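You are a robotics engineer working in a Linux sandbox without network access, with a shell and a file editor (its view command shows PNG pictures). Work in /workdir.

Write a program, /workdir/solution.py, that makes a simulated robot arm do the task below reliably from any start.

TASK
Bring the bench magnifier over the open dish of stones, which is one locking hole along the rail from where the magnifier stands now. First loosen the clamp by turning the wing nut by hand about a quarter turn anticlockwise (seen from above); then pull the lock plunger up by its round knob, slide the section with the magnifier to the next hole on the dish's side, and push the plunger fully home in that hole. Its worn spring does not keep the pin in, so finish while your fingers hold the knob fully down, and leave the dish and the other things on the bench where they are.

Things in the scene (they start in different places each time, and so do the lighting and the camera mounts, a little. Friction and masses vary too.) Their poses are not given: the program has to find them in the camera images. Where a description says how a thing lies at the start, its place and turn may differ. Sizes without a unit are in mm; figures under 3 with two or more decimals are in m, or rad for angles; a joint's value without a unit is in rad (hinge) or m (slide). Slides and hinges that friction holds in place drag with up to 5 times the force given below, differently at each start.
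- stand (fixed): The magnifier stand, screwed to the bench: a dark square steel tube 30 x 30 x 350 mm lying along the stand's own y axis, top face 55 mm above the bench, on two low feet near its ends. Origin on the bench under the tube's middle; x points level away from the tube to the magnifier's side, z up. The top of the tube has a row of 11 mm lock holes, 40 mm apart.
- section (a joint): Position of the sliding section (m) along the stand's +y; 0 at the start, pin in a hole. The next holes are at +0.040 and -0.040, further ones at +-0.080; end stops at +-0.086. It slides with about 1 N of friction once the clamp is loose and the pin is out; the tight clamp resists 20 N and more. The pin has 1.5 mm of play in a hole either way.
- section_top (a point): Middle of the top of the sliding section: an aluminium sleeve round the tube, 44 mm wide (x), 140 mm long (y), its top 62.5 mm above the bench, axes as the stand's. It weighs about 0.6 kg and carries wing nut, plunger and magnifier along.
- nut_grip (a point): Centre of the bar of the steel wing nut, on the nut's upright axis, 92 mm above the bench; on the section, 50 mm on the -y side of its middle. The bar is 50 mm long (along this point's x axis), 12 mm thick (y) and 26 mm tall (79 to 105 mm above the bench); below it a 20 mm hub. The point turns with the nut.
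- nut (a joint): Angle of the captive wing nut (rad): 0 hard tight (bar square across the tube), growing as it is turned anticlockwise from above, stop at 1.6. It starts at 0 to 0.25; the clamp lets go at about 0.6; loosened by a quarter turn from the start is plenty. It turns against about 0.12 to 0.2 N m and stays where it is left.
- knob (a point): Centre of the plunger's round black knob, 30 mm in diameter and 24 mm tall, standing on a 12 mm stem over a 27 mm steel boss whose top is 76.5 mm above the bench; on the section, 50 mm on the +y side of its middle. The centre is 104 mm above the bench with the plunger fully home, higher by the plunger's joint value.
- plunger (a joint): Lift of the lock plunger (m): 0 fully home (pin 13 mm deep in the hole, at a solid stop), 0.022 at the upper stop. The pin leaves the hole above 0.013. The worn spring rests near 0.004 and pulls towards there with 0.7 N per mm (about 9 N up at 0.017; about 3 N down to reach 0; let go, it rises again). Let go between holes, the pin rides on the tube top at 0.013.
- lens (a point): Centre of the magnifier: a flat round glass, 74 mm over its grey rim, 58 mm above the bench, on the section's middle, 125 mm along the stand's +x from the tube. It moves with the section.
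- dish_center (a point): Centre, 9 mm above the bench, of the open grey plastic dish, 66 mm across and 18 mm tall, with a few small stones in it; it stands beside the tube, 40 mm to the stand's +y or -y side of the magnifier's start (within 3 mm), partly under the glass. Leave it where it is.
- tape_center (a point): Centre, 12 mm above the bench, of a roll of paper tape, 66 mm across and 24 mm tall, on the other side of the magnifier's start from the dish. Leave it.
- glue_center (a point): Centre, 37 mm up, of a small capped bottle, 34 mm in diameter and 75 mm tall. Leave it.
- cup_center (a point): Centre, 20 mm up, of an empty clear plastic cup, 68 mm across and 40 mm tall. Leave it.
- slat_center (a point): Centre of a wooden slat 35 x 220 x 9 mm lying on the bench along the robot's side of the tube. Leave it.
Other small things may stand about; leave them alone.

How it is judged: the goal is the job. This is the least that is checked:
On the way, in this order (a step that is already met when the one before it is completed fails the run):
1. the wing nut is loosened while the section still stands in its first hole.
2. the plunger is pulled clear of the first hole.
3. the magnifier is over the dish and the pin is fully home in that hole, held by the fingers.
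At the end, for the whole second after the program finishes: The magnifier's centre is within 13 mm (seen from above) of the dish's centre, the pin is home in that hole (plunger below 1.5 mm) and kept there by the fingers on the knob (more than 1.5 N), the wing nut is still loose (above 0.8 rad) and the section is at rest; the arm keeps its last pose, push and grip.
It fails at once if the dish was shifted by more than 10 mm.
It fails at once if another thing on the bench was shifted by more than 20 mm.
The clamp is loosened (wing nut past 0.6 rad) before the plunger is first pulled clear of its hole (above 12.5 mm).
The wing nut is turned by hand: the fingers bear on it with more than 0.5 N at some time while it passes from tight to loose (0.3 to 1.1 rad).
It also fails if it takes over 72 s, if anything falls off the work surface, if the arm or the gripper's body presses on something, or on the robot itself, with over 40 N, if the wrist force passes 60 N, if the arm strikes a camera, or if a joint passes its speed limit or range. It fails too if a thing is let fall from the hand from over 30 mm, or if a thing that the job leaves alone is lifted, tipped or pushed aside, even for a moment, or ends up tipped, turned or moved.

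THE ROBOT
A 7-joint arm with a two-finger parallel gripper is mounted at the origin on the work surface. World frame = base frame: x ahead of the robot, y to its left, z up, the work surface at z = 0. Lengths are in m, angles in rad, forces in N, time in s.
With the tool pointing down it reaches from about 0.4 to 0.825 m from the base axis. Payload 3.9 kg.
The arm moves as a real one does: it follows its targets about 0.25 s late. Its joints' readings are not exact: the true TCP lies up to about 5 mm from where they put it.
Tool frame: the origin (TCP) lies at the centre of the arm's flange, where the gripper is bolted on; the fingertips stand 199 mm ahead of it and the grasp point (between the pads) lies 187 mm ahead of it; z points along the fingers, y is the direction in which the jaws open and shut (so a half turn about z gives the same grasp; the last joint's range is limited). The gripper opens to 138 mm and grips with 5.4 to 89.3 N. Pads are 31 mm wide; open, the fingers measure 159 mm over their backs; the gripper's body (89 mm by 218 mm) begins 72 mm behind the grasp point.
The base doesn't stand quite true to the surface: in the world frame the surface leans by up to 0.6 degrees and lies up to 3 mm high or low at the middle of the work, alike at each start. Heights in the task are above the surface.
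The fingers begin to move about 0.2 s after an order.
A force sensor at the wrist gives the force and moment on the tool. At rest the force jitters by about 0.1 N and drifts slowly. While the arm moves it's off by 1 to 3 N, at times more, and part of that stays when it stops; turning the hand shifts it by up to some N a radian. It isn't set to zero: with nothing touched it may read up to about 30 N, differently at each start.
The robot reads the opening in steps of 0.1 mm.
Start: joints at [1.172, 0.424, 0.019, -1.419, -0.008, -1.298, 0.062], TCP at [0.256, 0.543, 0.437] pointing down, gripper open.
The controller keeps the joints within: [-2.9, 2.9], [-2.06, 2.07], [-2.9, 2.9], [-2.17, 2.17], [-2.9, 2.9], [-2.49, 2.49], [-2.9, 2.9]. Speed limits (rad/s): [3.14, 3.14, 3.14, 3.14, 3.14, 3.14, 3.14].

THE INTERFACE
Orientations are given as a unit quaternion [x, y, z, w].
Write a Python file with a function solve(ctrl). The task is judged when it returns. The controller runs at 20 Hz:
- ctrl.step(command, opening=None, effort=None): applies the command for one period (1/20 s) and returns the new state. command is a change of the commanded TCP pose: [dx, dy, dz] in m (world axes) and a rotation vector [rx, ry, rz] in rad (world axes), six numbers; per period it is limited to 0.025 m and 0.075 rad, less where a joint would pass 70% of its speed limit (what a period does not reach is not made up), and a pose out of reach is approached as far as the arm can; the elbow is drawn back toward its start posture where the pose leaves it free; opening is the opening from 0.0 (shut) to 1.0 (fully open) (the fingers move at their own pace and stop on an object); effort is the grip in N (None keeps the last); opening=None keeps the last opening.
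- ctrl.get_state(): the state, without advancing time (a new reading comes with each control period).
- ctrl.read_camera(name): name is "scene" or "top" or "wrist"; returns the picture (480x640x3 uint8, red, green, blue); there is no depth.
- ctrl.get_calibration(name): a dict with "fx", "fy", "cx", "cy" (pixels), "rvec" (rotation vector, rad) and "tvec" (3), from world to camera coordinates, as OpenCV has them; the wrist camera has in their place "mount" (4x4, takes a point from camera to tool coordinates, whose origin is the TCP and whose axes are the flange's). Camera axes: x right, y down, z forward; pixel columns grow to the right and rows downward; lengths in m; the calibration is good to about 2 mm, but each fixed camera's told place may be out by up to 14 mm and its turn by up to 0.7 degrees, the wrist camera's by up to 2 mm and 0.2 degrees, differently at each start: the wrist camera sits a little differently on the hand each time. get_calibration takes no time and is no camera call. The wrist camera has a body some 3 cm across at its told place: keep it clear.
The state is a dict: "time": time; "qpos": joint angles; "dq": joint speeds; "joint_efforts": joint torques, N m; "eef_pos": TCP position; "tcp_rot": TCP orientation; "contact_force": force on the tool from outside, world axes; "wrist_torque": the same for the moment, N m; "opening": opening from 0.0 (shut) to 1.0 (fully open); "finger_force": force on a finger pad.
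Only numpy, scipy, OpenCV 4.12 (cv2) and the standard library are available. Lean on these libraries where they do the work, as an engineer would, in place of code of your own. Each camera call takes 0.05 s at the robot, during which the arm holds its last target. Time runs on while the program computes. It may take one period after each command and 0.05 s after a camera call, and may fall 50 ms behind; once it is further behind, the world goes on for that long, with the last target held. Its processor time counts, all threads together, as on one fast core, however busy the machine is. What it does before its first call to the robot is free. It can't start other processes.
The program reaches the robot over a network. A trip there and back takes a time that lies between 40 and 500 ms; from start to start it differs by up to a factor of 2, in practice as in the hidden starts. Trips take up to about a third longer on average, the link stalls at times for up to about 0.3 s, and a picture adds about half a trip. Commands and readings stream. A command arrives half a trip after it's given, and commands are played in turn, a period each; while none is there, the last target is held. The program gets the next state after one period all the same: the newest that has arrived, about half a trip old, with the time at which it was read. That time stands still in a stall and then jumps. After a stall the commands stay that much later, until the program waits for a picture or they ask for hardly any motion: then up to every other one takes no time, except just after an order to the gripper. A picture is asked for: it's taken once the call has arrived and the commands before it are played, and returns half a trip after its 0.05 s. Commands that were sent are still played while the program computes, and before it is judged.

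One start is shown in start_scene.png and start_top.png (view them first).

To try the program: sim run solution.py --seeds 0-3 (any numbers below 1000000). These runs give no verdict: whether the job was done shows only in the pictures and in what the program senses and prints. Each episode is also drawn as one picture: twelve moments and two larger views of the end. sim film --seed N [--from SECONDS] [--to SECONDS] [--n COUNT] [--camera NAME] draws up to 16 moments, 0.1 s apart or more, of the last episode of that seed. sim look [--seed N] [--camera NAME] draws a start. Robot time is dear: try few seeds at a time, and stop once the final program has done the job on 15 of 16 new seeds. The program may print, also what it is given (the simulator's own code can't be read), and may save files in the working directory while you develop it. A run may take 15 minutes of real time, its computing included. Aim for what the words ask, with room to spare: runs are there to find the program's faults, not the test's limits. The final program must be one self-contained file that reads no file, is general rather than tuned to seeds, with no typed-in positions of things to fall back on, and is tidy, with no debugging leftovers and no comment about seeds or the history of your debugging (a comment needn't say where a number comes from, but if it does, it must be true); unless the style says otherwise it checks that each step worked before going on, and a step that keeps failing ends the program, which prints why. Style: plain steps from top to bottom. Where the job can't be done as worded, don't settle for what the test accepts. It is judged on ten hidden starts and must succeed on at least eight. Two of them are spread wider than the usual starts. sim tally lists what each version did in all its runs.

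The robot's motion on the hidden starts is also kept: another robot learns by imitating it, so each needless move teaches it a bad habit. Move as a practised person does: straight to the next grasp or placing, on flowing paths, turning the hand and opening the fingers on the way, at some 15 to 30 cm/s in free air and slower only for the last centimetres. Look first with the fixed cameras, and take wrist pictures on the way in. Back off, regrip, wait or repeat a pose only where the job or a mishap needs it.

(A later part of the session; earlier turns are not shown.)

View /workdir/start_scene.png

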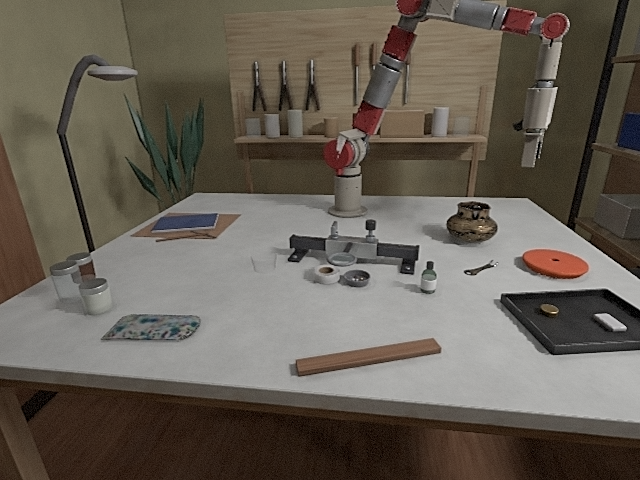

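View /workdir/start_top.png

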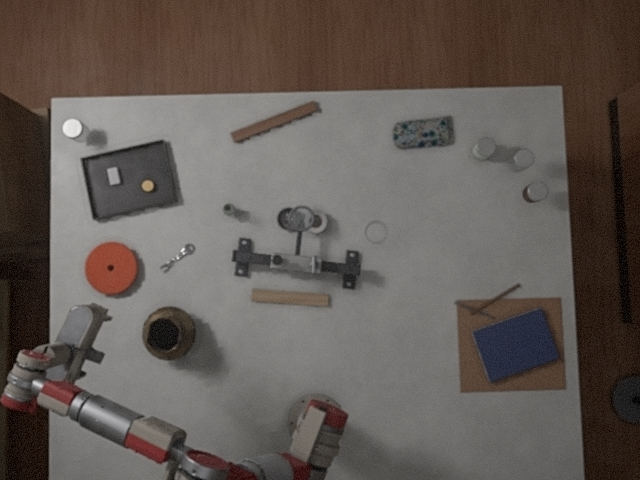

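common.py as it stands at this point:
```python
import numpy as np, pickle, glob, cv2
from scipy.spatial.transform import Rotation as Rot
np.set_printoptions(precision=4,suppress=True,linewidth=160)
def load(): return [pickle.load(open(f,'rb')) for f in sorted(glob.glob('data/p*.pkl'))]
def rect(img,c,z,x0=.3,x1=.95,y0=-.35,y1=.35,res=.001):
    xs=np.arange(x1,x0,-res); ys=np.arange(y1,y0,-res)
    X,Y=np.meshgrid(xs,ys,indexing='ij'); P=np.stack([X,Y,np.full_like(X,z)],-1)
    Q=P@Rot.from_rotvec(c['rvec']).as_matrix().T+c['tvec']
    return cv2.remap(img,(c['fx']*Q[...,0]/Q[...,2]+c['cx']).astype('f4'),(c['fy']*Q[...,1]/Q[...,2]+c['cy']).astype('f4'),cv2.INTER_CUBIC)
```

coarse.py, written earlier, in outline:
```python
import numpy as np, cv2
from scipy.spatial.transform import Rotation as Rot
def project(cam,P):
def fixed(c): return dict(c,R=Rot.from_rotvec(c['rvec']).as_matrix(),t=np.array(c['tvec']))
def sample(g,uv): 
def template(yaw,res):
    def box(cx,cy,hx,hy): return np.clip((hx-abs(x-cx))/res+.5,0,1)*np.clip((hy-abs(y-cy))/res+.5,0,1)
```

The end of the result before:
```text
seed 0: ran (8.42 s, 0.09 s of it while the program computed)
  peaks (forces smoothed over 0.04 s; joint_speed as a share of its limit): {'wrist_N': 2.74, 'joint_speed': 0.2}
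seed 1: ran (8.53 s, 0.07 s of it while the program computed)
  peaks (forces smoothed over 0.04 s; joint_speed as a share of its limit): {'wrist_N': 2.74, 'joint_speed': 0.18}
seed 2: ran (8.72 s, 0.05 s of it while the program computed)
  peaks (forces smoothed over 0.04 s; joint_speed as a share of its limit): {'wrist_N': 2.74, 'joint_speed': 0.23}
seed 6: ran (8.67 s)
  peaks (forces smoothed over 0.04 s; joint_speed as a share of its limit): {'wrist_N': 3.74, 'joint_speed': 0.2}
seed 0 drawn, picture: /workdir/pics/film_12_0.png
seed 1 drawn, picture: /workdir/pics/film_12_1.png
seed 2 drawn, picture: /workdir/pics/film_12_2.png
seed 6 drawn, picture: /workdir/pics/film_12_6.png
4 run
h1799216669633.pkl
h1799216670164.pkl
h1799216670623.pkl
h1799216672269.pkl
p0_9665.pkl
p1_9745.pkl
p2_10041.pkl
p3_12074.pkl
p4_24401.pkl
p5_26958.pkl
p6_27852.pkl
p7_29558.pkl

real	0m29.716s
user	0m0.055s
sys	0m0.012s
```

```bash
cd /workdir; python3 - <<'E'
from common import *
H=[pickle.load(open(f,'rb')) for f in sorted(glob.glob('data/h*.pkl'))]
cv2.imwrite('pics/a.png',np.vstack([np.hstack([p[1] for p in h['pics']]) for h in H])[...,::-1])
for h in H[:1]+H[3:]:
    for k,(p,q,s) in enumerate(h['L']):
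        if k%3==0 or k>50 and k<70: print(k,round(s['time'],3),p,(s['eef_pos']-p)*1000,np.degrees((Rot.from_quat(s['tcp_rot'])*Rot.from_quat(q).inv()).as_rotvec()).round(2),s['contact_force'].round(1),round(s['opening'],3))
    for a,_,b in h['pics']: print(a['time'],b['time'],a['eef_pos'],b['eef_pos'],b['qpos'])
E
```

View /workdir/pics/a.png

```text
0 0.233 [0.2506 0.5459 0.4285] [-0.0848  0.0311 -1.3233] [-0.12  0.07  0.  ] [-7.6 18.7 -0.9] 1.0
3 0.392 [0.2513 0.5444 0.4284] [-0.8458  1.4427 -1.069 ] [-0.13  0.08  0.21] [-7.2 18.6 -1.1] 1.0
6 0.542 [0.2541 0.5384 0.428 ] [-3.671   7.4412 -0.4742] [-0.12  0.08  1.03] [-7.3 18.3 -0.3] 1.0
9 0.692 [0.2601 0.5257 0.4271] [-9.2571 19.9891  0.5162] [-0.09  0.09  2.7 ] [-7.6 18.7  0.6] 0.817
12 0.842 [0.2697 0.5053 0.4257] [-13.9674  36.2453   6.5141] [ 0.24 -0.24  4.73] [-7.  19.   2.3] 0.546
15 0.95 [0.2832 0.4767 0.4238] [-23.2433  57.8022  10.9771] [ 0.37 -0.49  7.71] [-7.5 20.2  0.2] 0.505
18 0.95 [0.3003 0.4404 0.4213] [-40.3459  94.1176  13.4371] [ 0.34 -0.45 12.65] [-7.5 20.2  0.2] 0.505
21 1.292 [0.3205 0.3973 0.4184] [-41.9337 100.543   16.517 ] [ 0.06 -0.38 13.64] [-7.2 16.2  1.1] 0.5
24 1.433 [0.3433 0.349  0.4151] [-59.2932 141.4421  18.7899] [ 0.59 -0.69 18.91] [-6.2 21.6  0.8] 0.5
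27 1.567 [0.3676 0.2973 0.4116] [-82.9275 178.9416  20.8161] [ 0.52 -0.44 24.4 ] [-9.  19.4  2.1] 0.5
30 1.742 [0.3926 0.2442 0.408 ] [-86.0212 191.3065  22.3876] [ 0.24 -0.62 26.05] [-7.1 18.8  0.7] 0.5
33 1.892 [0.4173 0.1918 0.4045] [-90.3908 202.1227  23.4128] [ 0.16 -0.65 27.51] [-7.1 19.8  1.4] 0.5
36 2.025 [0.4407 0.1422 0.4011] [-93.3457 209.9144  24.1386] [ 0.07 -0.67 28.56] [-6.8 18.7  0.4] 0.5
39 2.192 [0.4619 0.0972 0.3981] [-87.3425 198.6451  23.4662] [-0.02 -0.7  26.99] [-6.6 18.5 -2. ] 0.5
42 2.342 [0.4801 0.0585 0.3955] [-80.6412 185.2195  22.5208] [-0.1  -0.71 25.03] [-6.8 19.   0.8] 0.5
45 2.475 [0.4948 0.0272 0.3933] [-74.3805 170.0359  23.6097] [-0.02 -0.93 23.02] [-6.7 17.5  1.8] 0.5
48 2.642 [0.5057 0.0041 0.3918] [-62.5342 137.4755  19.7331] [-0.1  -0.67 18.69] [-5.3 17.6  0.6] 0.5
51 2.783 [ 0.5129 -0.0111  0.3907] [-52.199  109.8204  16.9794] [-0.18 -0.11 14.91] [-6.4 15.9  0.9] 0.5
52 2.833 [ 0.5145 -0.0145  0.3905] [-47.2811  99.3115  16.3494] [-0.18 -0.21 13.46] [-5.5 16.5  2.5] 0.5
53 2.867 [ 0.5157 -0.0171  0.3903] [-44.3788  92.9552  16.0063] [-0.19 -0.27 12.59] [-7.3 17.1  0.5] 0.5
54 2.908 [ 0.5166 -0.0191  0.3902] [-40.3537  83.9414  15.4652] [-0.19 -0.33 11.36] [-7.5 17.9 -0.2] 0.5
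55 2.983 [ 0.5173 -0.0205  0.3901] [-32.8012  66.2782  14.4246] [-0.21 -0.44  8.97] [-7.5 16.6  0.9] 0.5
56 3.042 [ 0.5177 -0.0213  0.39  ] [-27.5741  53.8667  13.7285] [-0.28 -0.54  7.31] [-6.7 17.3  0.6] 0.5
57 3.075 [ 0.5179 -0.0218  0.39  ] [-24.8327  48.1823  13.372 ] [-0.27 -0.59  6.52] [-6.  17.6  1.5] 0.5
58 3.133 [ 0.518 -0.022  0.39 ] [-20.1107  38.268   12.658 ] [-0.26 -0.68  5.17] [-6.8 19.4  1.7] 0.5
59 3.183 [ 0.518 -0.022  0.39 ] [-16.5659  29.7679  12.2452] [-0.3  -0.74  4.08] [-5.1 18.4  2.5] 0.5
60 3.733 [ 0.518 -0.022  0.39 ] [ 4.1302 -2.2933  8.8619] [-0.32 -0.69 -0.47] [-6.5 17.3  0.8] 0.5
61 3.783 [ 0.518 -0.022  0.39 ] [ 4.5132 -2.476   8.7751] [-0.34 -0.68 -0.49] [-6.8 17.5  0.8] 0.5
62 3.825 [ 0.518 -0.022  0.39 ] [ 4.7471 -2.563   8.7214] [-0.35 -0.68 -0.49] [-6.6 17.3  0.7] 0.5
63 3.875 [ 0.518 -0.022  0.39 ] [ 4.9555 -2.6652  8.6902] [-0.37 -0.68 -0.5 ] [-6.7 17.4  0.6] 0.5
64 3.925 [ 0.518 -0.022  0.39 ] [ 5.0955 -2.7309  8.6757] [-0.38 -0.67 -0.5 ] [-6.5 17.5  0.4] 0.5
65 3.983 [ 0.518 -0.022  0.39 ] [ 5.2321 -2.7734  8.6282] [-0.4  -0.67 -0.5 ] [-6.6 17.6  0.4] 0.5
66 4.017 [ 0.518 -0.022  0.39 ] [ 5.3405 -2.7616  8.5356] [-0.41 -0.65 -0.5 ] [-6.6 17.5  0.5] 0.5
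67 4.067 [ 0.518 -0.022  0.39 ] [ 5.5387 -2.6729  8.3505] [-0.42 -0.62 -0.49] [-6.7 17.5  0.6] 0.5
68 4.133 [ 0.518 -0.022  0.39 ] [ 5.9038 -2.4707  8.0788] [-0.44 -0.58 -0.47] [-6.5 17.5  0.7] 0.5
69 4.183 [ 0.518 -0.022  0.39 ] [ 6.2347 -2.265   7.8055] [-0.46 -0.55 -0.45] [-6.4 17.6  0.7] 0.5
72 4.325 [ 0.518 -0.022  0.39 ] [ 7.2365 -1.5411  7.0794] [-0.5  -0.47 -0.37] [-6.3 17.5  0.6] 0.5
75 4.483 [ 0.518 -0.022  0.39 ] [ 7.759  -0.9701  8.896 ] [-0.49 -0.73 -0.29] [-6.4 17.   0.4] 0.5
78 4.592 [ 0.518 -0.022  0.39 ] [ 7.4535 -0.5528  9.5115] [-0.47 -0.87 -0.23] [-6.6 16.9  1.2] 0.5
81 5.083 [ 0.5179 -0.0223  0.3896] [ 5.4682 -3.0147  9.29  ] [-0.43 -0.67 -0.54] [-6.7 17.4  0.7] 0.5
84 5.225 [ 0.5174 -0.025   0.3853] [ 6.0682 -0.3103 13.4783] [-0.43 -0.68 -0.54] [-6.8 17.4  0.7] 0.5
87 5.383 [ 0.516  -0.0313  0.3757] [ 7.3743  5.8078 22.7065] [-0.43 -0.7  -0.53] [-6.7 17.6  1. ] 0.5
90 5.508 [ 0.5143 -0.0394  0.3633] [ 8.8204 12.6584 33.158 ] [-0.42 -0.72 -0.57] [-6.2 17.6  2. ] 0.5
93 5.667 [ 0.5128 -0.0466  0.3523] [ 8.9545 15.3296 38.9167] [-0.39 -0.89 -0.58] [-6.1 17.7  1.8] 0.5
96 5.833 [ 0.5119 -0.0506  0.3462] [ 7.9997 11.7069 34.95  ] [-0.4  -1.02 -0.56] [-6.8 17.2  0.9] 0.5
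99 5.975 [ 0.5118 -0.0513  0.345 ] [ 7.1098  6.0375 25.0046] [-0.43 -0.86 -0.56] [-6.3 18.3  0.9] 0.5
102 6.117 [ 0.5118 -0.0513  0.345 ] [ 6.2431  1.0264 16.2125] [-0.43 -0.75 -0.57] [-7. 17.  1.] 0.5
105 6.283 [ 0.5118 -0.0513  0.345 ] [ 5.7115 -2.0188 10.9523] [-0.43 -0.71 -0.56] [-6.4 17.6  1.5] 0.5
108 6.417 [ 0.5118 -0.0513  0.345 ] [ 5.6046 -2.7556  9.4924] [-0.43 -0.7  -0.5 ] [-6.6 17.6  1. ] 0.5
111 6.567 [ 0.5118 -0.0513  0.345 ] [ 5.6614 -3.0049  8.4292] [-0.44 -0.64 -0.46] [-6.7 17.3  0.7] 0.5
114 6.725 [ 0.5118 -0.0513  0.345 ] [ 5.7811 -3.0897  7.5549] [-0.44 -0.56 -0.49] [-6.3 17.7  0.7] 0.5
117 6.875 [ 0.5118 -0.0513  0.345 ] [ 5.9198 -3.1192  6.8294] [-0.45 -0.48 -0.51] [-6.3 17.5  0.8] 0.5
3.1833 3.6667 [0.5014 0.0078 0.4022] [ 0.5214 -0.0237  0.399 ] [ 0.2789  0.373  -0.3498 -1.6416  0.1333 -1.1387  0.1136]
4.6417 4.9583 [ 0.525  -0.0223  0.3993] [ 0.5234 -0.0249  0.399 ] [ 0.2111  0.3555 -0.2581 -1.6508  0.0901 -1.1362  0.1495]
6.95 7.3 [ 0.5178 -0.0545  0.3515] [ 0.5173 -0.0546  0.3533] [ 0.078   0.371  -0.1555 -1.7417  0.0578 -1.0219  0.122 ]
0 0.358 [0.2506 0.5458 0.4283] [-0.0394  0.1595 -0.8005] [-0.06  0.04  0.01] [ -0.4  -4.6 -21.7] 1.0
3 0.517 [0.251  0.5441 0.4282] [-0.5654  1.8159 -0.8599] [-0.09  0.06  0.21] [ -0.4  -5.  -22.5] 1.0
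6 0.658 [0.2529 0.537  0.4278] [-2.4136  8.8325 -0.3701] [-0.09  0.07  1.02] [ -0.4  -4.6 -21.9] 1.0
9 0.808 [0.2568 0.5222 0.427 ] [-6.0097 23.5887  0.5309] [-0.07  0.08  2.71] [ -0.7  -4.6 -21.5] 0.833
12 0.925 [0.2631 0.4981 0.4256] [-9.1956 44.6396  5.753 ] [ 0.19 -0.17  4.98] [ -0.3  -4.5 -20.3] 0.608
15 1.117 [0.272  0.4645 0.4237] [-12.429   64.4897  11.4847] [ 0.38 -0.57  7.32] [ -0.   -4.6 -20.4] 0.502
18 1.267 [0.2832 0.4218 0.4212] [-18.9853  90.2372  14.0892] [ 0.44 -0.59 10.3 ] [ -1.6  -4.6 -21. ] 0.501
21 1.408 [0.2965 0.3712 0.4183] [-25.7716 117.0651  16.1747] [ 0.41 -0.61 13.41] [  0.2  -5.6 -22.5] 0.5
24 1.558 [0.3114 0.3144 0.4151] [-31.2755 139.6445  17.9661] [ 0.35 -0.66 16.03] [ -0.5  -2.8 -21.6] 0.5
27 1.708 [0.3274 0.2536 0.4116] [-35.3198 157.3501  19.5039] [ 0.27 -0.71 18.09] [  0.9  -4.6 -22.5] 0.5
30 1.867 [0.3438 0.1911 0.408 ] [-36.8312 166.0127  20.5045] [ 0.18 -0.78 19.11] [ -0.2  -5.1 -21. ] 0.5
33 2.017 [0.36   0.1294 0.4044] [-37.3632 170.6917  21.0874] [ 0.09 -0.82 19.67] [ -2.2  -3.  -21.3] 0.5
36 2.167 [0.3753 0.0711 0.4011] [-36.3305 168.6121  21.0258] [ 0.02 -0.84 19.32] [ -1.2  -3.8 -20.8] 0.5
39 2.317 [0.3892 0.0182 0.398 ] [-33.8014 159.9139  20.3874] [-0.06 -0.85 18.32] [  0.3  -4.6 -21.6] 0.5
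42 2.467 [ 0.4011 -0.0273  0.3954] [-30.2989 145.2298  19.5369] [-0.07 -0.88 16.6 ] [ -0.6  -5.6 -22.5] 0.5
45 2.6 [ 0.4108 -0.0641  0.3933] [-28.5895 130.5399  19.1606] [-0.   -0.95 14.94] [  0.2  -5.  -20.3] 0.5
48 2.767 [ 0.4179 -0.0913  0.3918] [-25.7114  99.9624  14.6959] [-0.   -0.07 11.32] [ -1.2  -3.5 -23.6] 0.5
51 2.9 [ 0.4226 -0.1092  0.3907] [-20.3366  77.0819  13.7332] [-0.05 -0.4   8.54] [ -1.7  -3.6 -21.6] 0.5
52 2.958 [ 0.4237 -0.1132  0.3905] [-17.7284  64.7889  13.1828] [-0.14 -0.55  7.08] [ -1.1  -8.  -20.7] 0.5
53 3.017 [ 0.4245 -0.1163  0.3903] [-15.2625  54.5643  12.7083] [-0.13 -0.61  5.86] [ -0.2  -5.7 -20.7] 0.5
54 3.067 [ 0.4251 -0.1186  0.3902] [-13.3938  46.4122  12.176 ] [-0.14 -0.62  4.91] [ -1.1  -5.2 -21.2] 0.5
55 3.117 [ 0.4255 -0.1202  0.3901] [-11.6301  38.3189  11.7835] [-0.16 -0.64  3.97] [ -0.1  -4.8 -21.2] 0.5
56 3.167 [ 0.4258 -0.1212  0.39  ] [-10.0478  30.3179  11.4522] [-0.19 -0.68  3.03] [  0.1  -5.2 -20.9] 0.5
57 3.208 [ 0.4259 -0.1218  0.39  ] [-9.0294 23.6994 11.2638] [-0.23 -0.71  2.25] [ -0.9  -6.2 -21.1] 0.5
58 3.258 [ 0.426 -0.122  0.39 ] [-7.9744 16.129  11.0835] [-0.3  -0.74  1.37] [ -1.4  -6.7 -21.7] 0.5
59 3.317 [ 0.426 -0.122  0.39 ] [-6.6059  9.2105 10.784 ] [-0.32 -0.77  0.56] [ -0.1  -6.4 -20.8] 0.5
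60 3.667 [ 0.426 -0.122  0.39 ] [ 2.8004 -3.0003  9.2165] [-0.22 -0.77 -0.67] [ -0.7  -5.4 -20.7] 0.5
61 3.725 [ 0.426 -0.122  0.39 ] [ 3.6123 -3.065   9.0562] [-0.27 -0.74 -0.64] [ -1.   -5.3 -20.7] 0.5
62 3.775 [ 0.426 -0.122  0.39 ] [ 4.1086 -3.0669  8.954 ] [-0.3  -0.72 -0.61] [ -1.1  -4.8 -20.6] 0.5
63 3.825 [ 0.426 -0.122  0.39 ] [ 4.4974 -2.9884  8.8697] [-0.33 -0.71 -0.58] [ -1.   -4.8 -20.6] 0.5
64 3.875 [ 0.426 -0.122  0.39 ] [ 4.7907 -2.9256  8.8136] [-0.35 -0.69 -0.55] [ -1.   -4.8 -20.5] 0.5
65 3.917 [ 0.426 -0.122  0.39 ] [ 4.9704 -2.8874  8.7782] [-0.36 -0.68 -0.54] [ -1.   -4.8 -20.5] 0.5
66 3.958 [ 0.426 -0.122  0.39 ] [ 5.1371 -2.8474  8.6815] [-0.38 -0.65 -0.52] [ -0.9  -4.9 -20.5] 0.5
67 4.008 [ 0.426 -0.122  0.39 ] [ 5.3697 -2.7941  8.4703] [-0.39 -0.6  -0.51] [ -0.5  -4.8 -20.8] 0.5
68 4.058 [ 0.426 -0.122  0.39 ] [ 5.6384 -2.7494  8.28  ] [-0.4  -0.53 -0.5 ] [ -0.4  -5.1 -20.9] 0.5
69 4.1 [ 0.426 -0.122  0.39 ] [ 5.8945 -2.7165  8.0485] [-0.41 -0.46 -0.49] [ -0.6  -5.2 -20.7] 0.5
72 4.275 [ 0.426 -0.122  0.39 ] [ 7.1305 -2.8934  8.0389] [-0.47 -0.46 -0.48] [ -0.4  -4.9 -20.5] 0.5
75 4.417 [ 0.426 -0.122  0.39 ] [ 7.6191 -3.2981  9.7116] [-0.51 -0.76 -0.49] [ -0.6  -5.1 -20.7] 0.5
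78 4.575 [ 0.426 -0.122  0.39 ] [ 6.7318 -3.3287  9.7682] [-0.48 -0.79 -0.51] [ -0.4  -4.4 -20.4] 0.5
81 5.075 [ 0.4259 -0.1223  0.3896] [ 5.4929 -2.9873  9.3633] [-0.43 -0.7  -0.53] [ -0.3  -5.  -20.8] 0.5
84 5.217 [ 0.4254 -0.125   0.3853] [ 6.0722 -0.192  13.5863] [-0.43 -0.7  -0.53] [ -0.5  -5.  -20.9] 0.5
87 5.358 [ 0.424  -0.1313  0.3757] [ 7.4084  6.063  23.0405] [-0.43 -0.7  -0.52] [ -0.5  -4.9 -20.7] 0.5
90 5.517 [ 0.4223 -0.1394  0.3633] [ 9.1336 13.9462 33.7343] [-0.43 -0.74 -0.45] [ -1.2  -5.  -20.5] 0.5
93 5.667 [ 0.4208 -0.1466  0.3523] [10.0997 20.1959 40.7975] [-0.38 -0.99 -0.06] [ -0.   -2.3 -21. ] 0.5
96 5.817 [ 0.4199 -0.1506  0.3462] [ 8.9117 15.206  37.3312] [-0.55 -0.93 -0.26] [ -0.7  -5.1 -21.3] 0.5
99 5.958 [ 0.4198 -0.1513  0.345 ] [ 7.7079  8.2126 27.0546] [-0.55 -0.79 -0.39] [ -1.6  -4.6 -21.5] 0.5
102 6.125 [ 0.4198 -0.1513  0.345 ] [ 6.312   1.143  16.2671] [-0.49 -0.7  -0.53] [ -0.8  -5.1 -20.9] 0.5
105 6.275 [ 0.4198 -0.1513  0.345 ] [ 5.4506 -2.5629 11.3343] [-0.45 -0.69 -0.65] [ -0.5  -6.  -21.3] 0.5
108 6.425 [ 0.4198 -0.1513  0.345 ] [ 5.2155 -3.6119  9.5531] [-0.35 -0.74 -0.73] [ -0.6  -5.4 -21.1] 0.5
111 6.575 [ 0.4198 -0.1513  0.345 ] [ 5.5996 -3.1099  8.503 ] [-0.34 -0.67 -0.55] [ -0.8  -5.3 -21.3] 0.5
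114 6.692 [ 0.4198 -0.1513  0.345 ] [ 5.792  -3.0109  7.8723] [-0.37 -0.59 -0.52] [ -0.9  -5.1 -21.2] 0.5
117 6.85 [ 0.4198 -0.1513  0.345 ] [ 5.9742 -3.0649  7.1187] [-0.4  -0.48 -0.51] [ -0.5  -5.1 -20.8] 0.5
3.3167 3.6167 [ 0.4194 -0.1128  0.4008] [ 0.4278 -0.125   0.3994] [ 0.1955  0.2576 -0.4864 -1.8115  0.1347 -1.0907 -0.1166]
4.625 4.9667 [ 0.4322 -0.1252  0.3996] [ 0.4315 -0.1252  0.399 ] [ 0.1002  0.2357 -0.3657 -1.8212  0.0897 -1.0877 -0.0782]
6.975 7.3333 [ 0.4257 -0.1544  0.3522] [ 0.4253 -0.1546  0.3537] [-0.0741  0.2663 -0.2417 -1.8975  0.0719 -0.9727 -0.1286]
```

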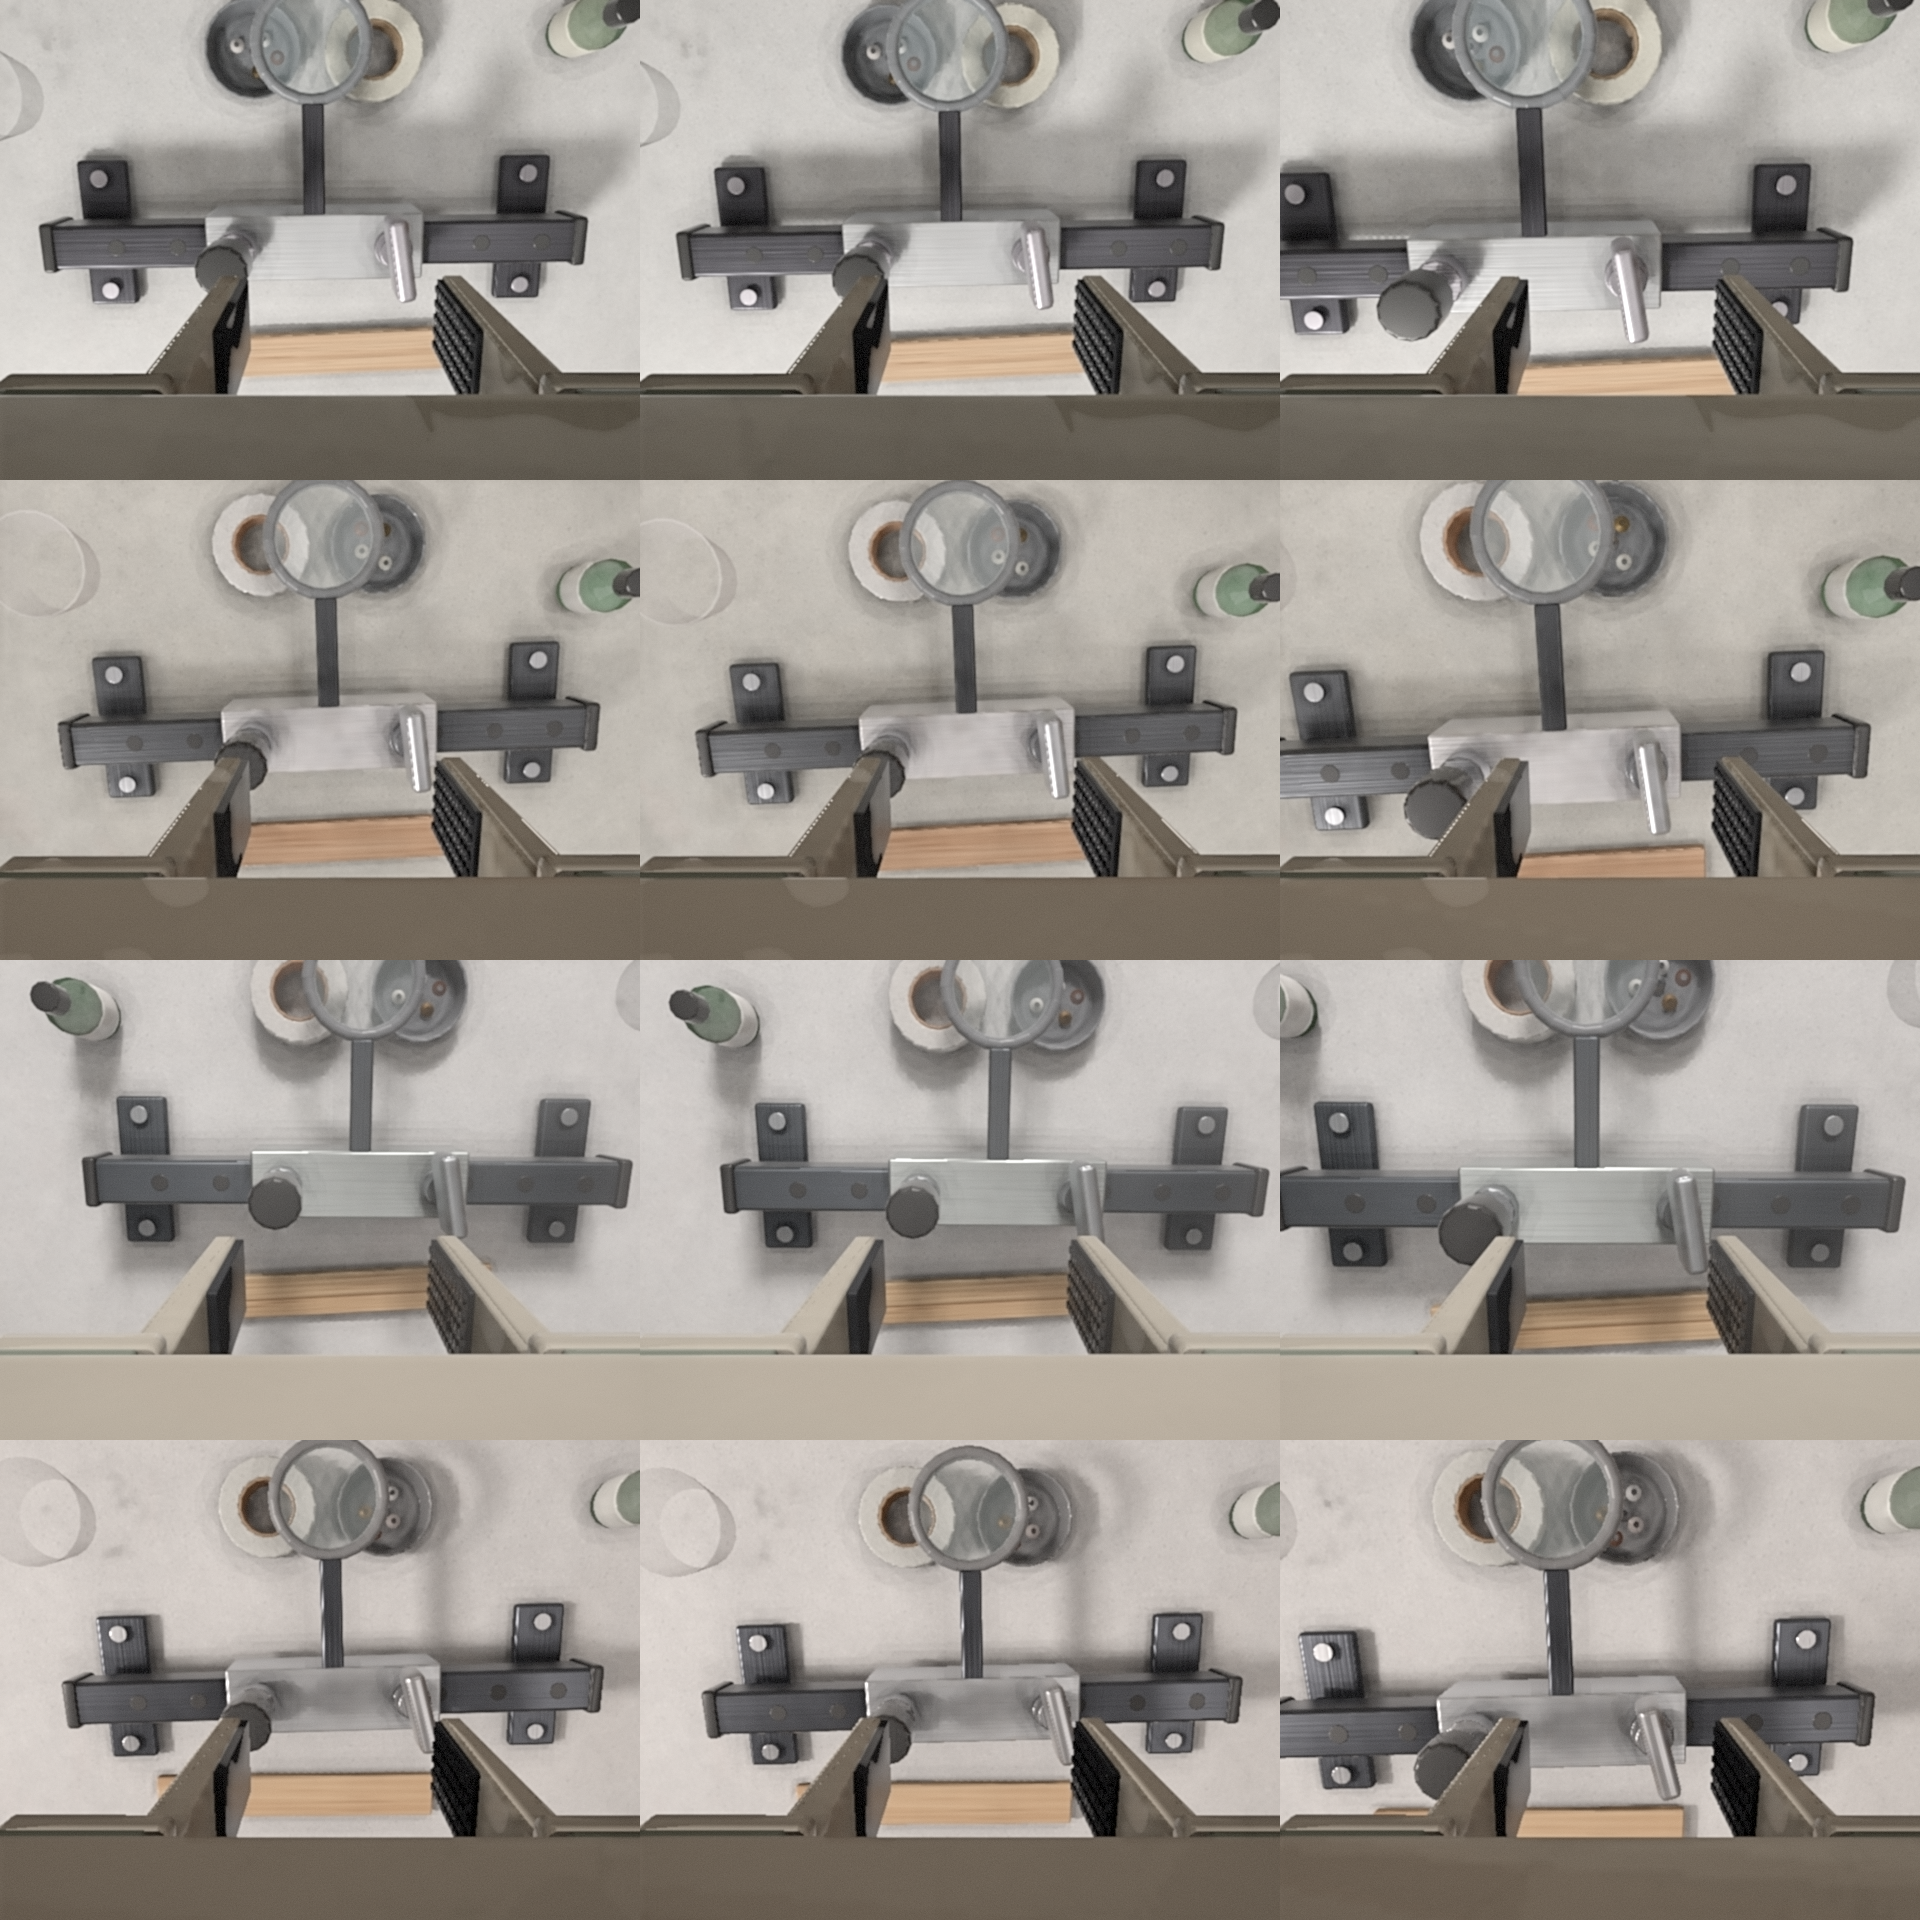

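```bash
cd /workdir; cat > fine.py <<'E'
from coarse import *
from scipy.optimize import least_squares
def wristcam(c,s):
    T=np.eye(4); T[:3,:3]=Rot.from_quat(s['tcp_rot']).as_matrix(); T[:3,3]=s['eef_pos']; W=np.linalg.inv(T@c['mount'])
    return dict(c,R=W[:3,:3],t=W[:3,3])
def place(pose,P):
    R=Rot.from_euler('z',pose[3]).as_matrix()
    if len(pose)>4: R=R@Rot.from_rotvec([pose[4],pose[5],0]).as_matrix()
    return P@R.T+pose[:3]
def find2(img,cam,b):
    res=.004
    g=np.log(cv2.GaussianBlur(cv2.cvtColor(img,cv2.COLOR_RGB2GRAY).astype('f4'),(0,0),2)+10)
    xs=b[1]+np.arange(-64,65)*res; ys=b[2]+np.arange(-64,65)*res
    X,Y=np.meshgrid(xs,ys,indexing='ij')
    m=sample(g,project(cam,np.stack([X,Y,np.full_like(X,.04)],-1)))
    out=[]
    for yaw in b[3]+np.radians(np.arange(-5,5.1,1)):
        r=cv2.matchTemplate(m,template(yaw,res),cv2.TM_CCOEFF_NORMED)
        i,j=np.unravel_index(r.argmax(),r.shape)
        out.append((r[i,j],xs[i+50],ys[j+50],yaw))
    return max(out)
def seg(a,b,n,nrm,g):
    P=np.linspace(a,b,n)*1e-3; return [(p,np.array(nrm,float),g) for p in P]
def model():
    M=[]
    for s in(1,-1):
        M+=seg((-15,s*78,55),(-15,s*165,55),10,(-1,0,0),'tube_near')
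        M+=seg((15,s*78,25),(15,s*122,25),6,(1,0,0),'tube_far')
        M+=seg((-11,s*70,62.5),(11,s*70,62.5),8,(0,-s,0),'sec%d'%s)
        M+=seg((30,s*6,58),(80,s*6,58),8,(0,s,0),'arm%d'%s)
        M+=seg((-10,s*177,56),(10,s*177,56),6,(0,s,0),'end%d'%s)
        M+=seg((55,s*140,8),(55,s*164,8),6,(1,0,0),'footx%d'%s)
        M+=seg((32,s*170,8),(51,s*170,8),5,(0,s,0),'footo%d'%s)
        M+=seg((32,s*135,0),(51,s*135,0),5,(0,-s,0),'footi%d'%s)
    return M
if __name__=='__main__':
    from common import *
    H=[pickle.load(open(f,'rb')) for f in sorted(glob.glob('data/h*.pkl'))]
    ims=[]
    for h in H:
        _,im,s=h['pics'][1]; cam=wristcam(h['cal']['wrist'],s); b=find2(im,cam,h['b']); print(np.array(h['b']),np.array(b))
        pose=np.array([b[1],b[2],0,b[3]]); uv=project(cam,place(pose,np.array([m[0] for m in model()])))
        big=cv2.resize(im,None,fx=3,fy=3,interpolation=cv2.INTER_CUBIC)
        for u in uv: cv2.circle(big,tuple(np.round(u*3+1).astype(int)),2,(255,0,0),-1)
        ims.append(big[250:1000])
    cv2.imwrite('pics/a.png',np.vstack(ims[1:3])[...,::-1])
E
python3 fine.py
```

View /workdir/pics/a.png

```text
[ 0.6023  0.518  -0.022  -0.2094] [ 0.3225  0.526  -0.014  -0.192 ]
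[ 0.6882  0.586  -0.01   -0.4189] [ 0.3176  0.582  -0.01   -0.384 ]
[0.5144 0.502  0.026  0.3142] [0.3827 0.514  0.006  0.2967]
[ 0.7222  0.426  -0.122  -0.2094] [ 0.2909  0.414  -0.126  -0.1745]
```

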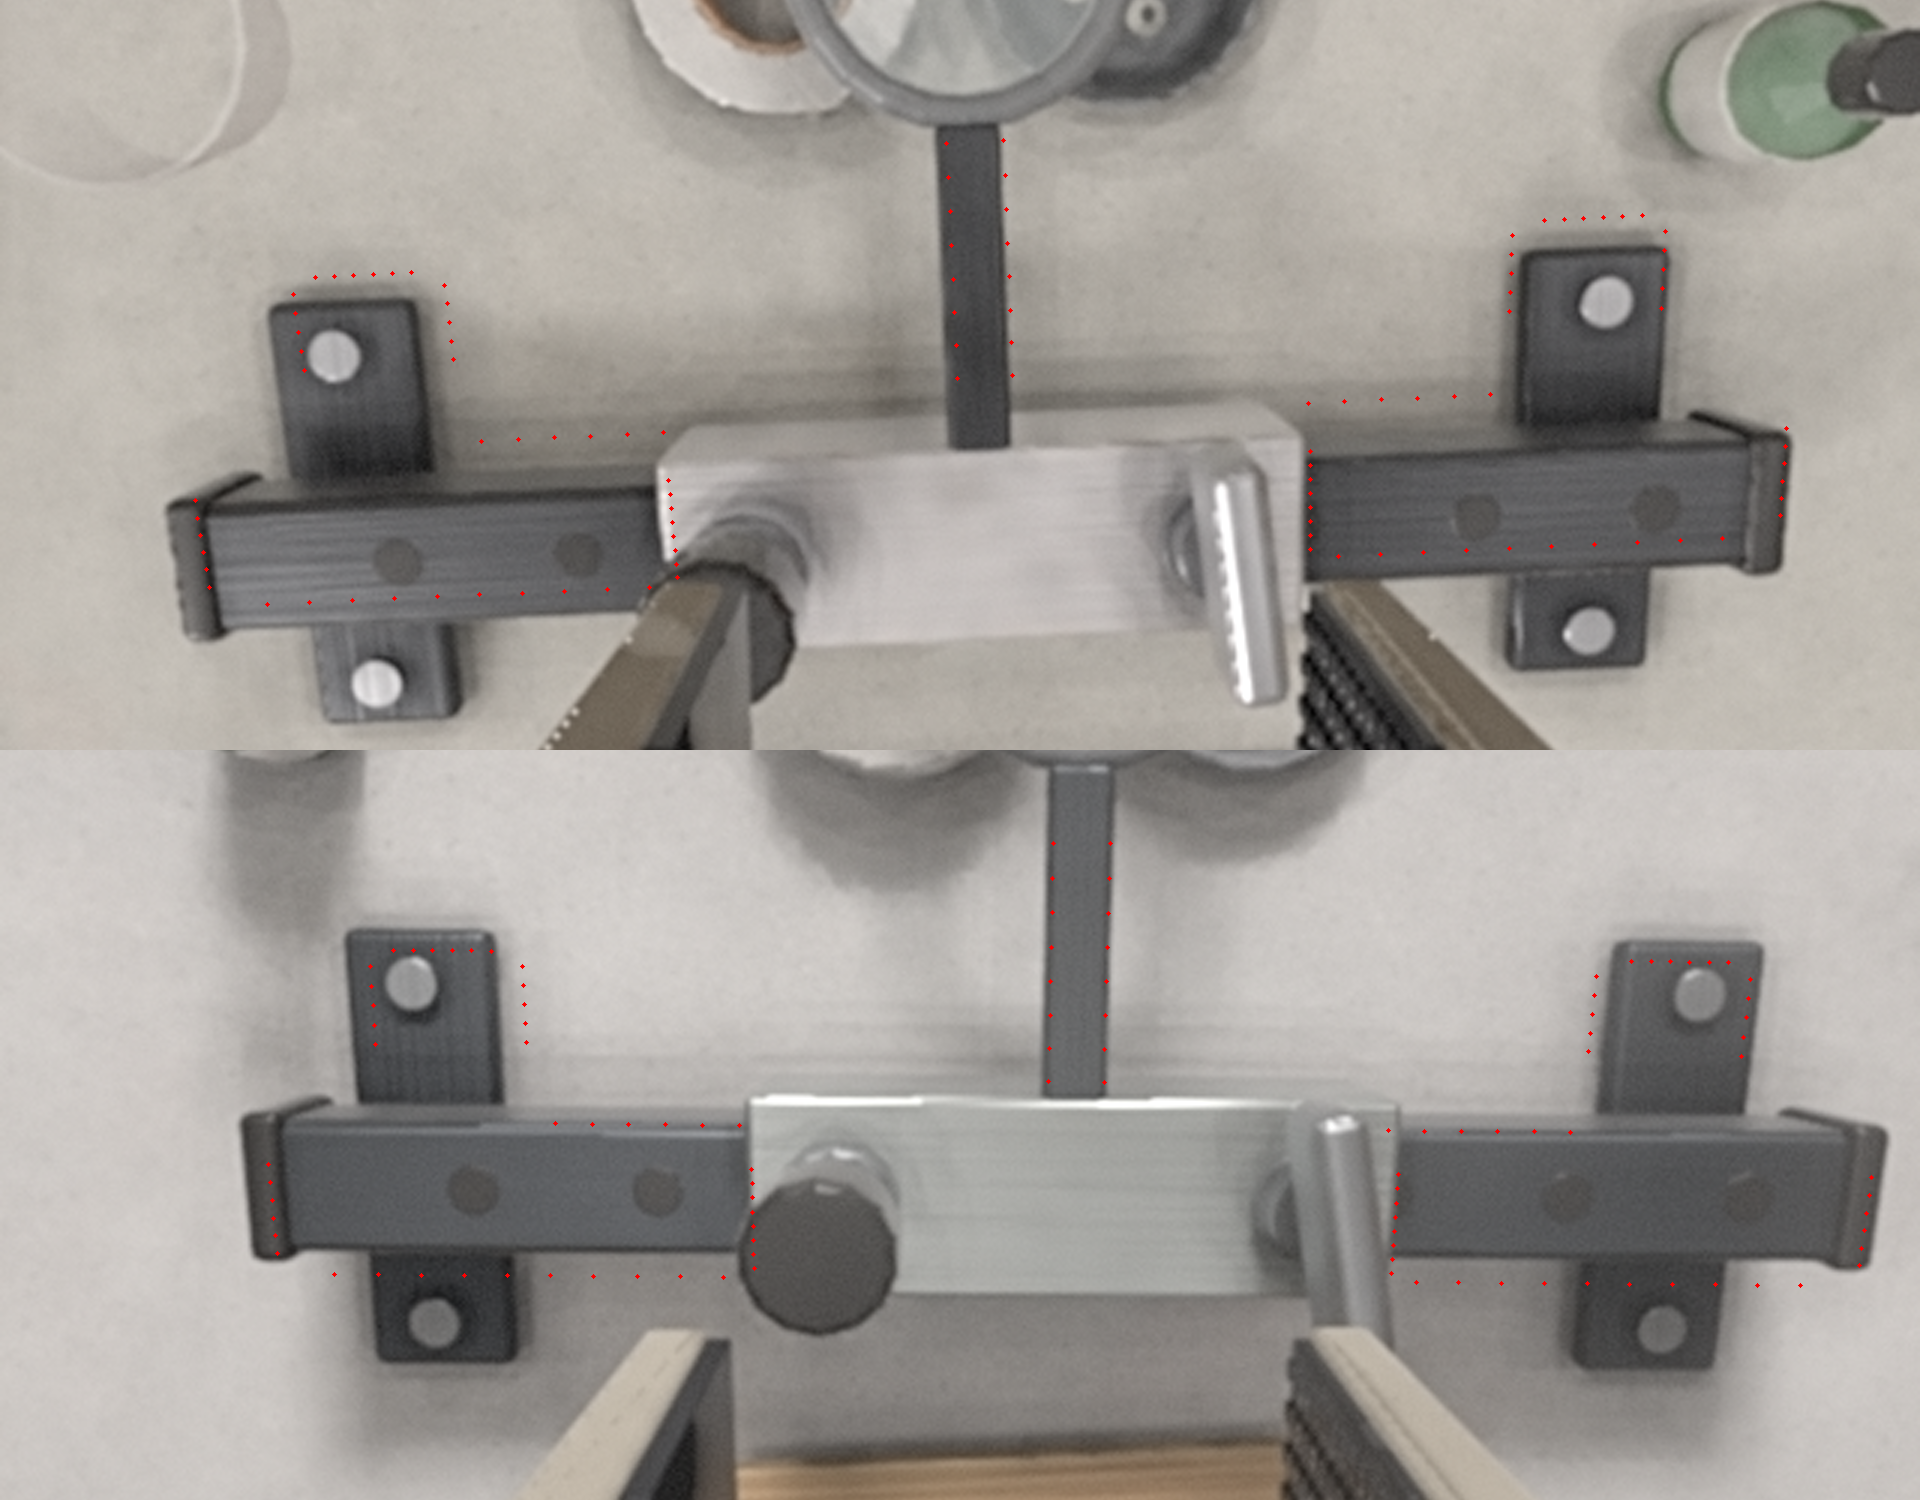

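```bash
cd /workdir; cat > fine2.py <<'E'
from fine import *
from scipy.ndimage import map_coordinates
def model(D):
    M=[]
    for s in(1,-1):
        M+=seg((-15,s*92,55),(-15,s*132,55),8,(-1,0,0),'tube_near')
        M+=seg((15,s*80,25),(15,s*122,25),8,(1,0,0),'tube_far')
        M+=seg((-11 if s<0 else 3,s*70,62.5),(12,s*70,62.5),6,(0,-s,0),'sec%d'%s)
        M+=seg((30,s*D['arm'],58),(80,s*D['arm'],58),8,(0,s,0),'arm%d'%s)
        M+=seg((-10,s*D['end'],56),(10,s*D['end'],56),6,(0,s,0),'end%d'%s)
        M+=seg((D['fx'],s*142,8),(D['fx'],s*166,8),6,(1,0,0),'footx%d'%s)
        M+=seg((32,s*D['fo'],8),(50,s*D['fo'],8),5,(0,s,0),'footo%d'%s)
        M+=seg((32,s*D['fi'],0),(50,s*D['fi'],0),5,(0,-s,0),'footi%d'%s)
    return np.array([m[0] for m in M]),np.array([m[1] for m in M]),np.array([m[2] for m in M])
def logg(img,s): return cv2.GaussianBlur(np.log(cv2.cvtColor(img,cv2.COLOR_RGB2GRAY).astype('f4')+10),(0,0),s)
def search(img,cam,b,P,N):
    g=logg(img,2); a=np.arange(-.051,.052,.003); sh=np.stack(np.meshgrid(a,a,[0]),-1).reshape(-1,1,3); best=[]
    for yaw in b[3]+np.radians(np.arange(-4.5,4.6,1.5)):
        pose=np.array([b[1],b[2],0,yaw])
        d=sample(g,project(cam,place(pose,P+.003*N)+sh))-sample(g,project(cam,place(pose,P-.003*N)+sh))
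        sc=np.clip(d,-.5,.5).mean(1); k=sc.argmax(); best.append((sc[k],*(pose+np.r_[sh[k,0],0])))
    return max(best)
def refine(img,cam,pose,P,N,W=None):
    g=cv2.GaussianBlur(cv2.cvtColor(img,cv2.COLOR_RGB2GRAY).astype('f4'),(0,0),.8)
    for reach in (8,4,3):
        uv=project(cam,place(pose,P)); 
        t=project(cam,place(pose,P+.001*np.cross(N,[0,0,1])))-uv; n=np.c_[-t[:,1],t[:,0]]; n/=np.linalg.norm(n,axis=1)[:,None]
        n*=np.sign(((project(cam,place(pose,P+.001*N))-uv)*n).sum(1))[:,None]
        o=np.arange(-reach,reach+.01,.25); q=uv[:,None]+o[None,:,None]*n[:,None]
        d=sample(g,q+n[:,None])-sample(g,q-n[:,None]); k=d.argmax(1)
        ok=(d.max(1)>10)&(k>0)&(k<len(o)-1)&(uv>4).all(1)&(uv<[635,390]).all(1); e=uv+o[k,None]*n
        f=lambda p:((project(cam,place(p,P))-e)*n).sum(1)
        pose=least_squares(lambda p:f(p)[ok],pose,loss='soft_l1',f_scale=.5,x_scale=1e-3).x
    return pose,np.where(ok,-f(pose),np.nan)
if __name__=='__main__':
    from common import *
    import time
    H=[pickle.load(open(f,'rb')) for f in sorted(glob.glob('data/h*.pkl'))]
    D=dict(arm=6.5,end=180,fx=55,fo=172,fi=138); P,N,G=model(D); RR=[]
    for h in H:
      for _,im,s in h['pics']:
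        t=time.time();cam=wristcam(h['cal']['wrist'],s); b=search(im,cam,h['b'],P,N)
        pose,r=refine(im,cam,np.r_[b[1:],0,0],P,N); print(np.array(b),pose,np.isfinite(r).mean().round(2),np.nanmedian(abs(r)).round(2),round(time.time()-t,2)); RR.append(r)
    RR=np.array(RR)
    for g in sorted(set(G)): print(g.ljust(10),np.nanmedian(RR[:,G==g],axis=1).round(1))
E
python3 fine2.py 2>/dev/null
```

```text
[ 0.3989  0.518  -0.013   0.     -0.2094] [ 0.5191 -0.012   0.0031 -0.2051  0.0099 -0.0105] 0.92 0.53 0.25
[ 0.3737  0.515  -0.01    0.     -0.2094] [ 0.5176 -0.0116  0.0035 -0.2027  0.0087 -0.0446] 0.88 0.35 0.22
[ 0.2861  0.518  -0.01    0.     -0.2094] [ 0.5184 -0.0114  0.0037 -0.2024  0.0093 -0.0698] 0.7 0.32 0.21
[ 0.384   0.58   -0.007   0.     -0.3927] [ 0.5791 -0.0067  0.0026 -0.3918  0.0079 -0.0077] 0.87 0.57 0.22
[ 0.3676  0.577  -0.007   0.     -0.3927] [ 0.5775 -0.0054  0.003  -0.3874  0.0102 -0.009 ] 0.86 0.6 0.19
[ 0.2821  0.577  -0.004   0.     -0.3927] [ 0.5779 -0.0059  0.0035 -0.3896  0.009  -0.0598] 0.72 0.33 0.24
[0.3549 0.52   0.011  0.     0.288 ] [ 0.5214  0.0104  0.0018  0.2988  0.0115 -0.0262] 0.93 0.59 0.24
[0.363 0.517 0.008 0.    0.288] [ 0.5191  0.0089  0.0023  0.2961  0.0089 -0.0274] 0.93 0.57 0.23
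[0.3033 0.52   0.011  0.     0.288 ] [ 0.5201  0.0102  0.0028  0.2979  0.0084 -0.0627] 0.78 0.31 0.24
[ 0.3782  0.417  -0.125   0.     -0.1833] [ 0.4149 -0.1235  0.0015 -0.194   0.0038  0.0206] 0.83 0.6 0.25
[ 0.3676  0.414  -0.125   0.     -0.1833] [ 0.4116 -0.1234  0.0018 -0.1934  0.001   0.0137] 0.79 0.63 0.25
[ 0.3022  0.414  -0.125   0.     -0.1833] [ 0.4121 -0.1236  0.0025 -0.1938  0.0057  0.0176] 0.74 0.62 0.25
arm-1      [0.6 0.5 0.9 0.7 0.5 0.6 0.6 0.6 0.6 0.5 0.7 0.1]
arm1       [ 0.5  0.4  0.5  0.2  0.3  0.2  0.8  0.8  0.5 -2.3  0.1 -1.9]
end-1      [-0.4 -0.4 -0.  -0.4 -0.4  0.1 -0.1 -0.4  0.3 -1.2 -1.2 -0.9]
end1       [-0.4  0.   nan -0.4 -0.6  nan -0.3 -0.2  nan  0.1  0.3  nan]
footi-1    [-1.1 -0.2  0.3 -0.7 -0.7  0.5 -0.5 -0.3  0.7 -1.  -0.7 -1.2]
footi1     [-0.8 -0.4 -0.2 -0.6 -0.5 -0.1 -0.5 -0.5  0.  -1.8 -1.5 -2.5]
footo-1    [1.3 0.6 0.2 1.2 1.2 0.4 1.2 1.  0.4 1.7 1.6 2.9]
footo1     [ 0.5  0.3  nan  0.9  0.7 -0.1  1.   1.   0.3 -0.6 -0.5 -0.1]
footx-1    [-0.1  0.1  0.  -0.4 -0.6  0.1  0.1  0.1 -0.2 -0.1 -0.1 -0.1]
footx1     [ 0.  -0.1 -0.1 -0.1  0.1 -0.  -0.1 -0.  -0.  -0.7 -0.8 -0.6]
sec-1      [0.6 0.4 0.7 0.4 0.3 0.6 1.  1.  1.2 0.9 0.7 1.1]
sec1       [ 0.2  0.3  0.2 -0.1 -0.   0.2  1.6  1.7  1.9 -0.5 -0.1 -0.3]
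tube_far   [-0.8 -0.2  0.1 -1.  -1.2 -0.1 -0.4 -0.6  0.1  3.   nan  nan]
tube_near  [-2.1 -3.9  0.9 -2.  -1.8  0.3 -2.2 -2.1  nan -0.2 -0.2 -0.2]
```

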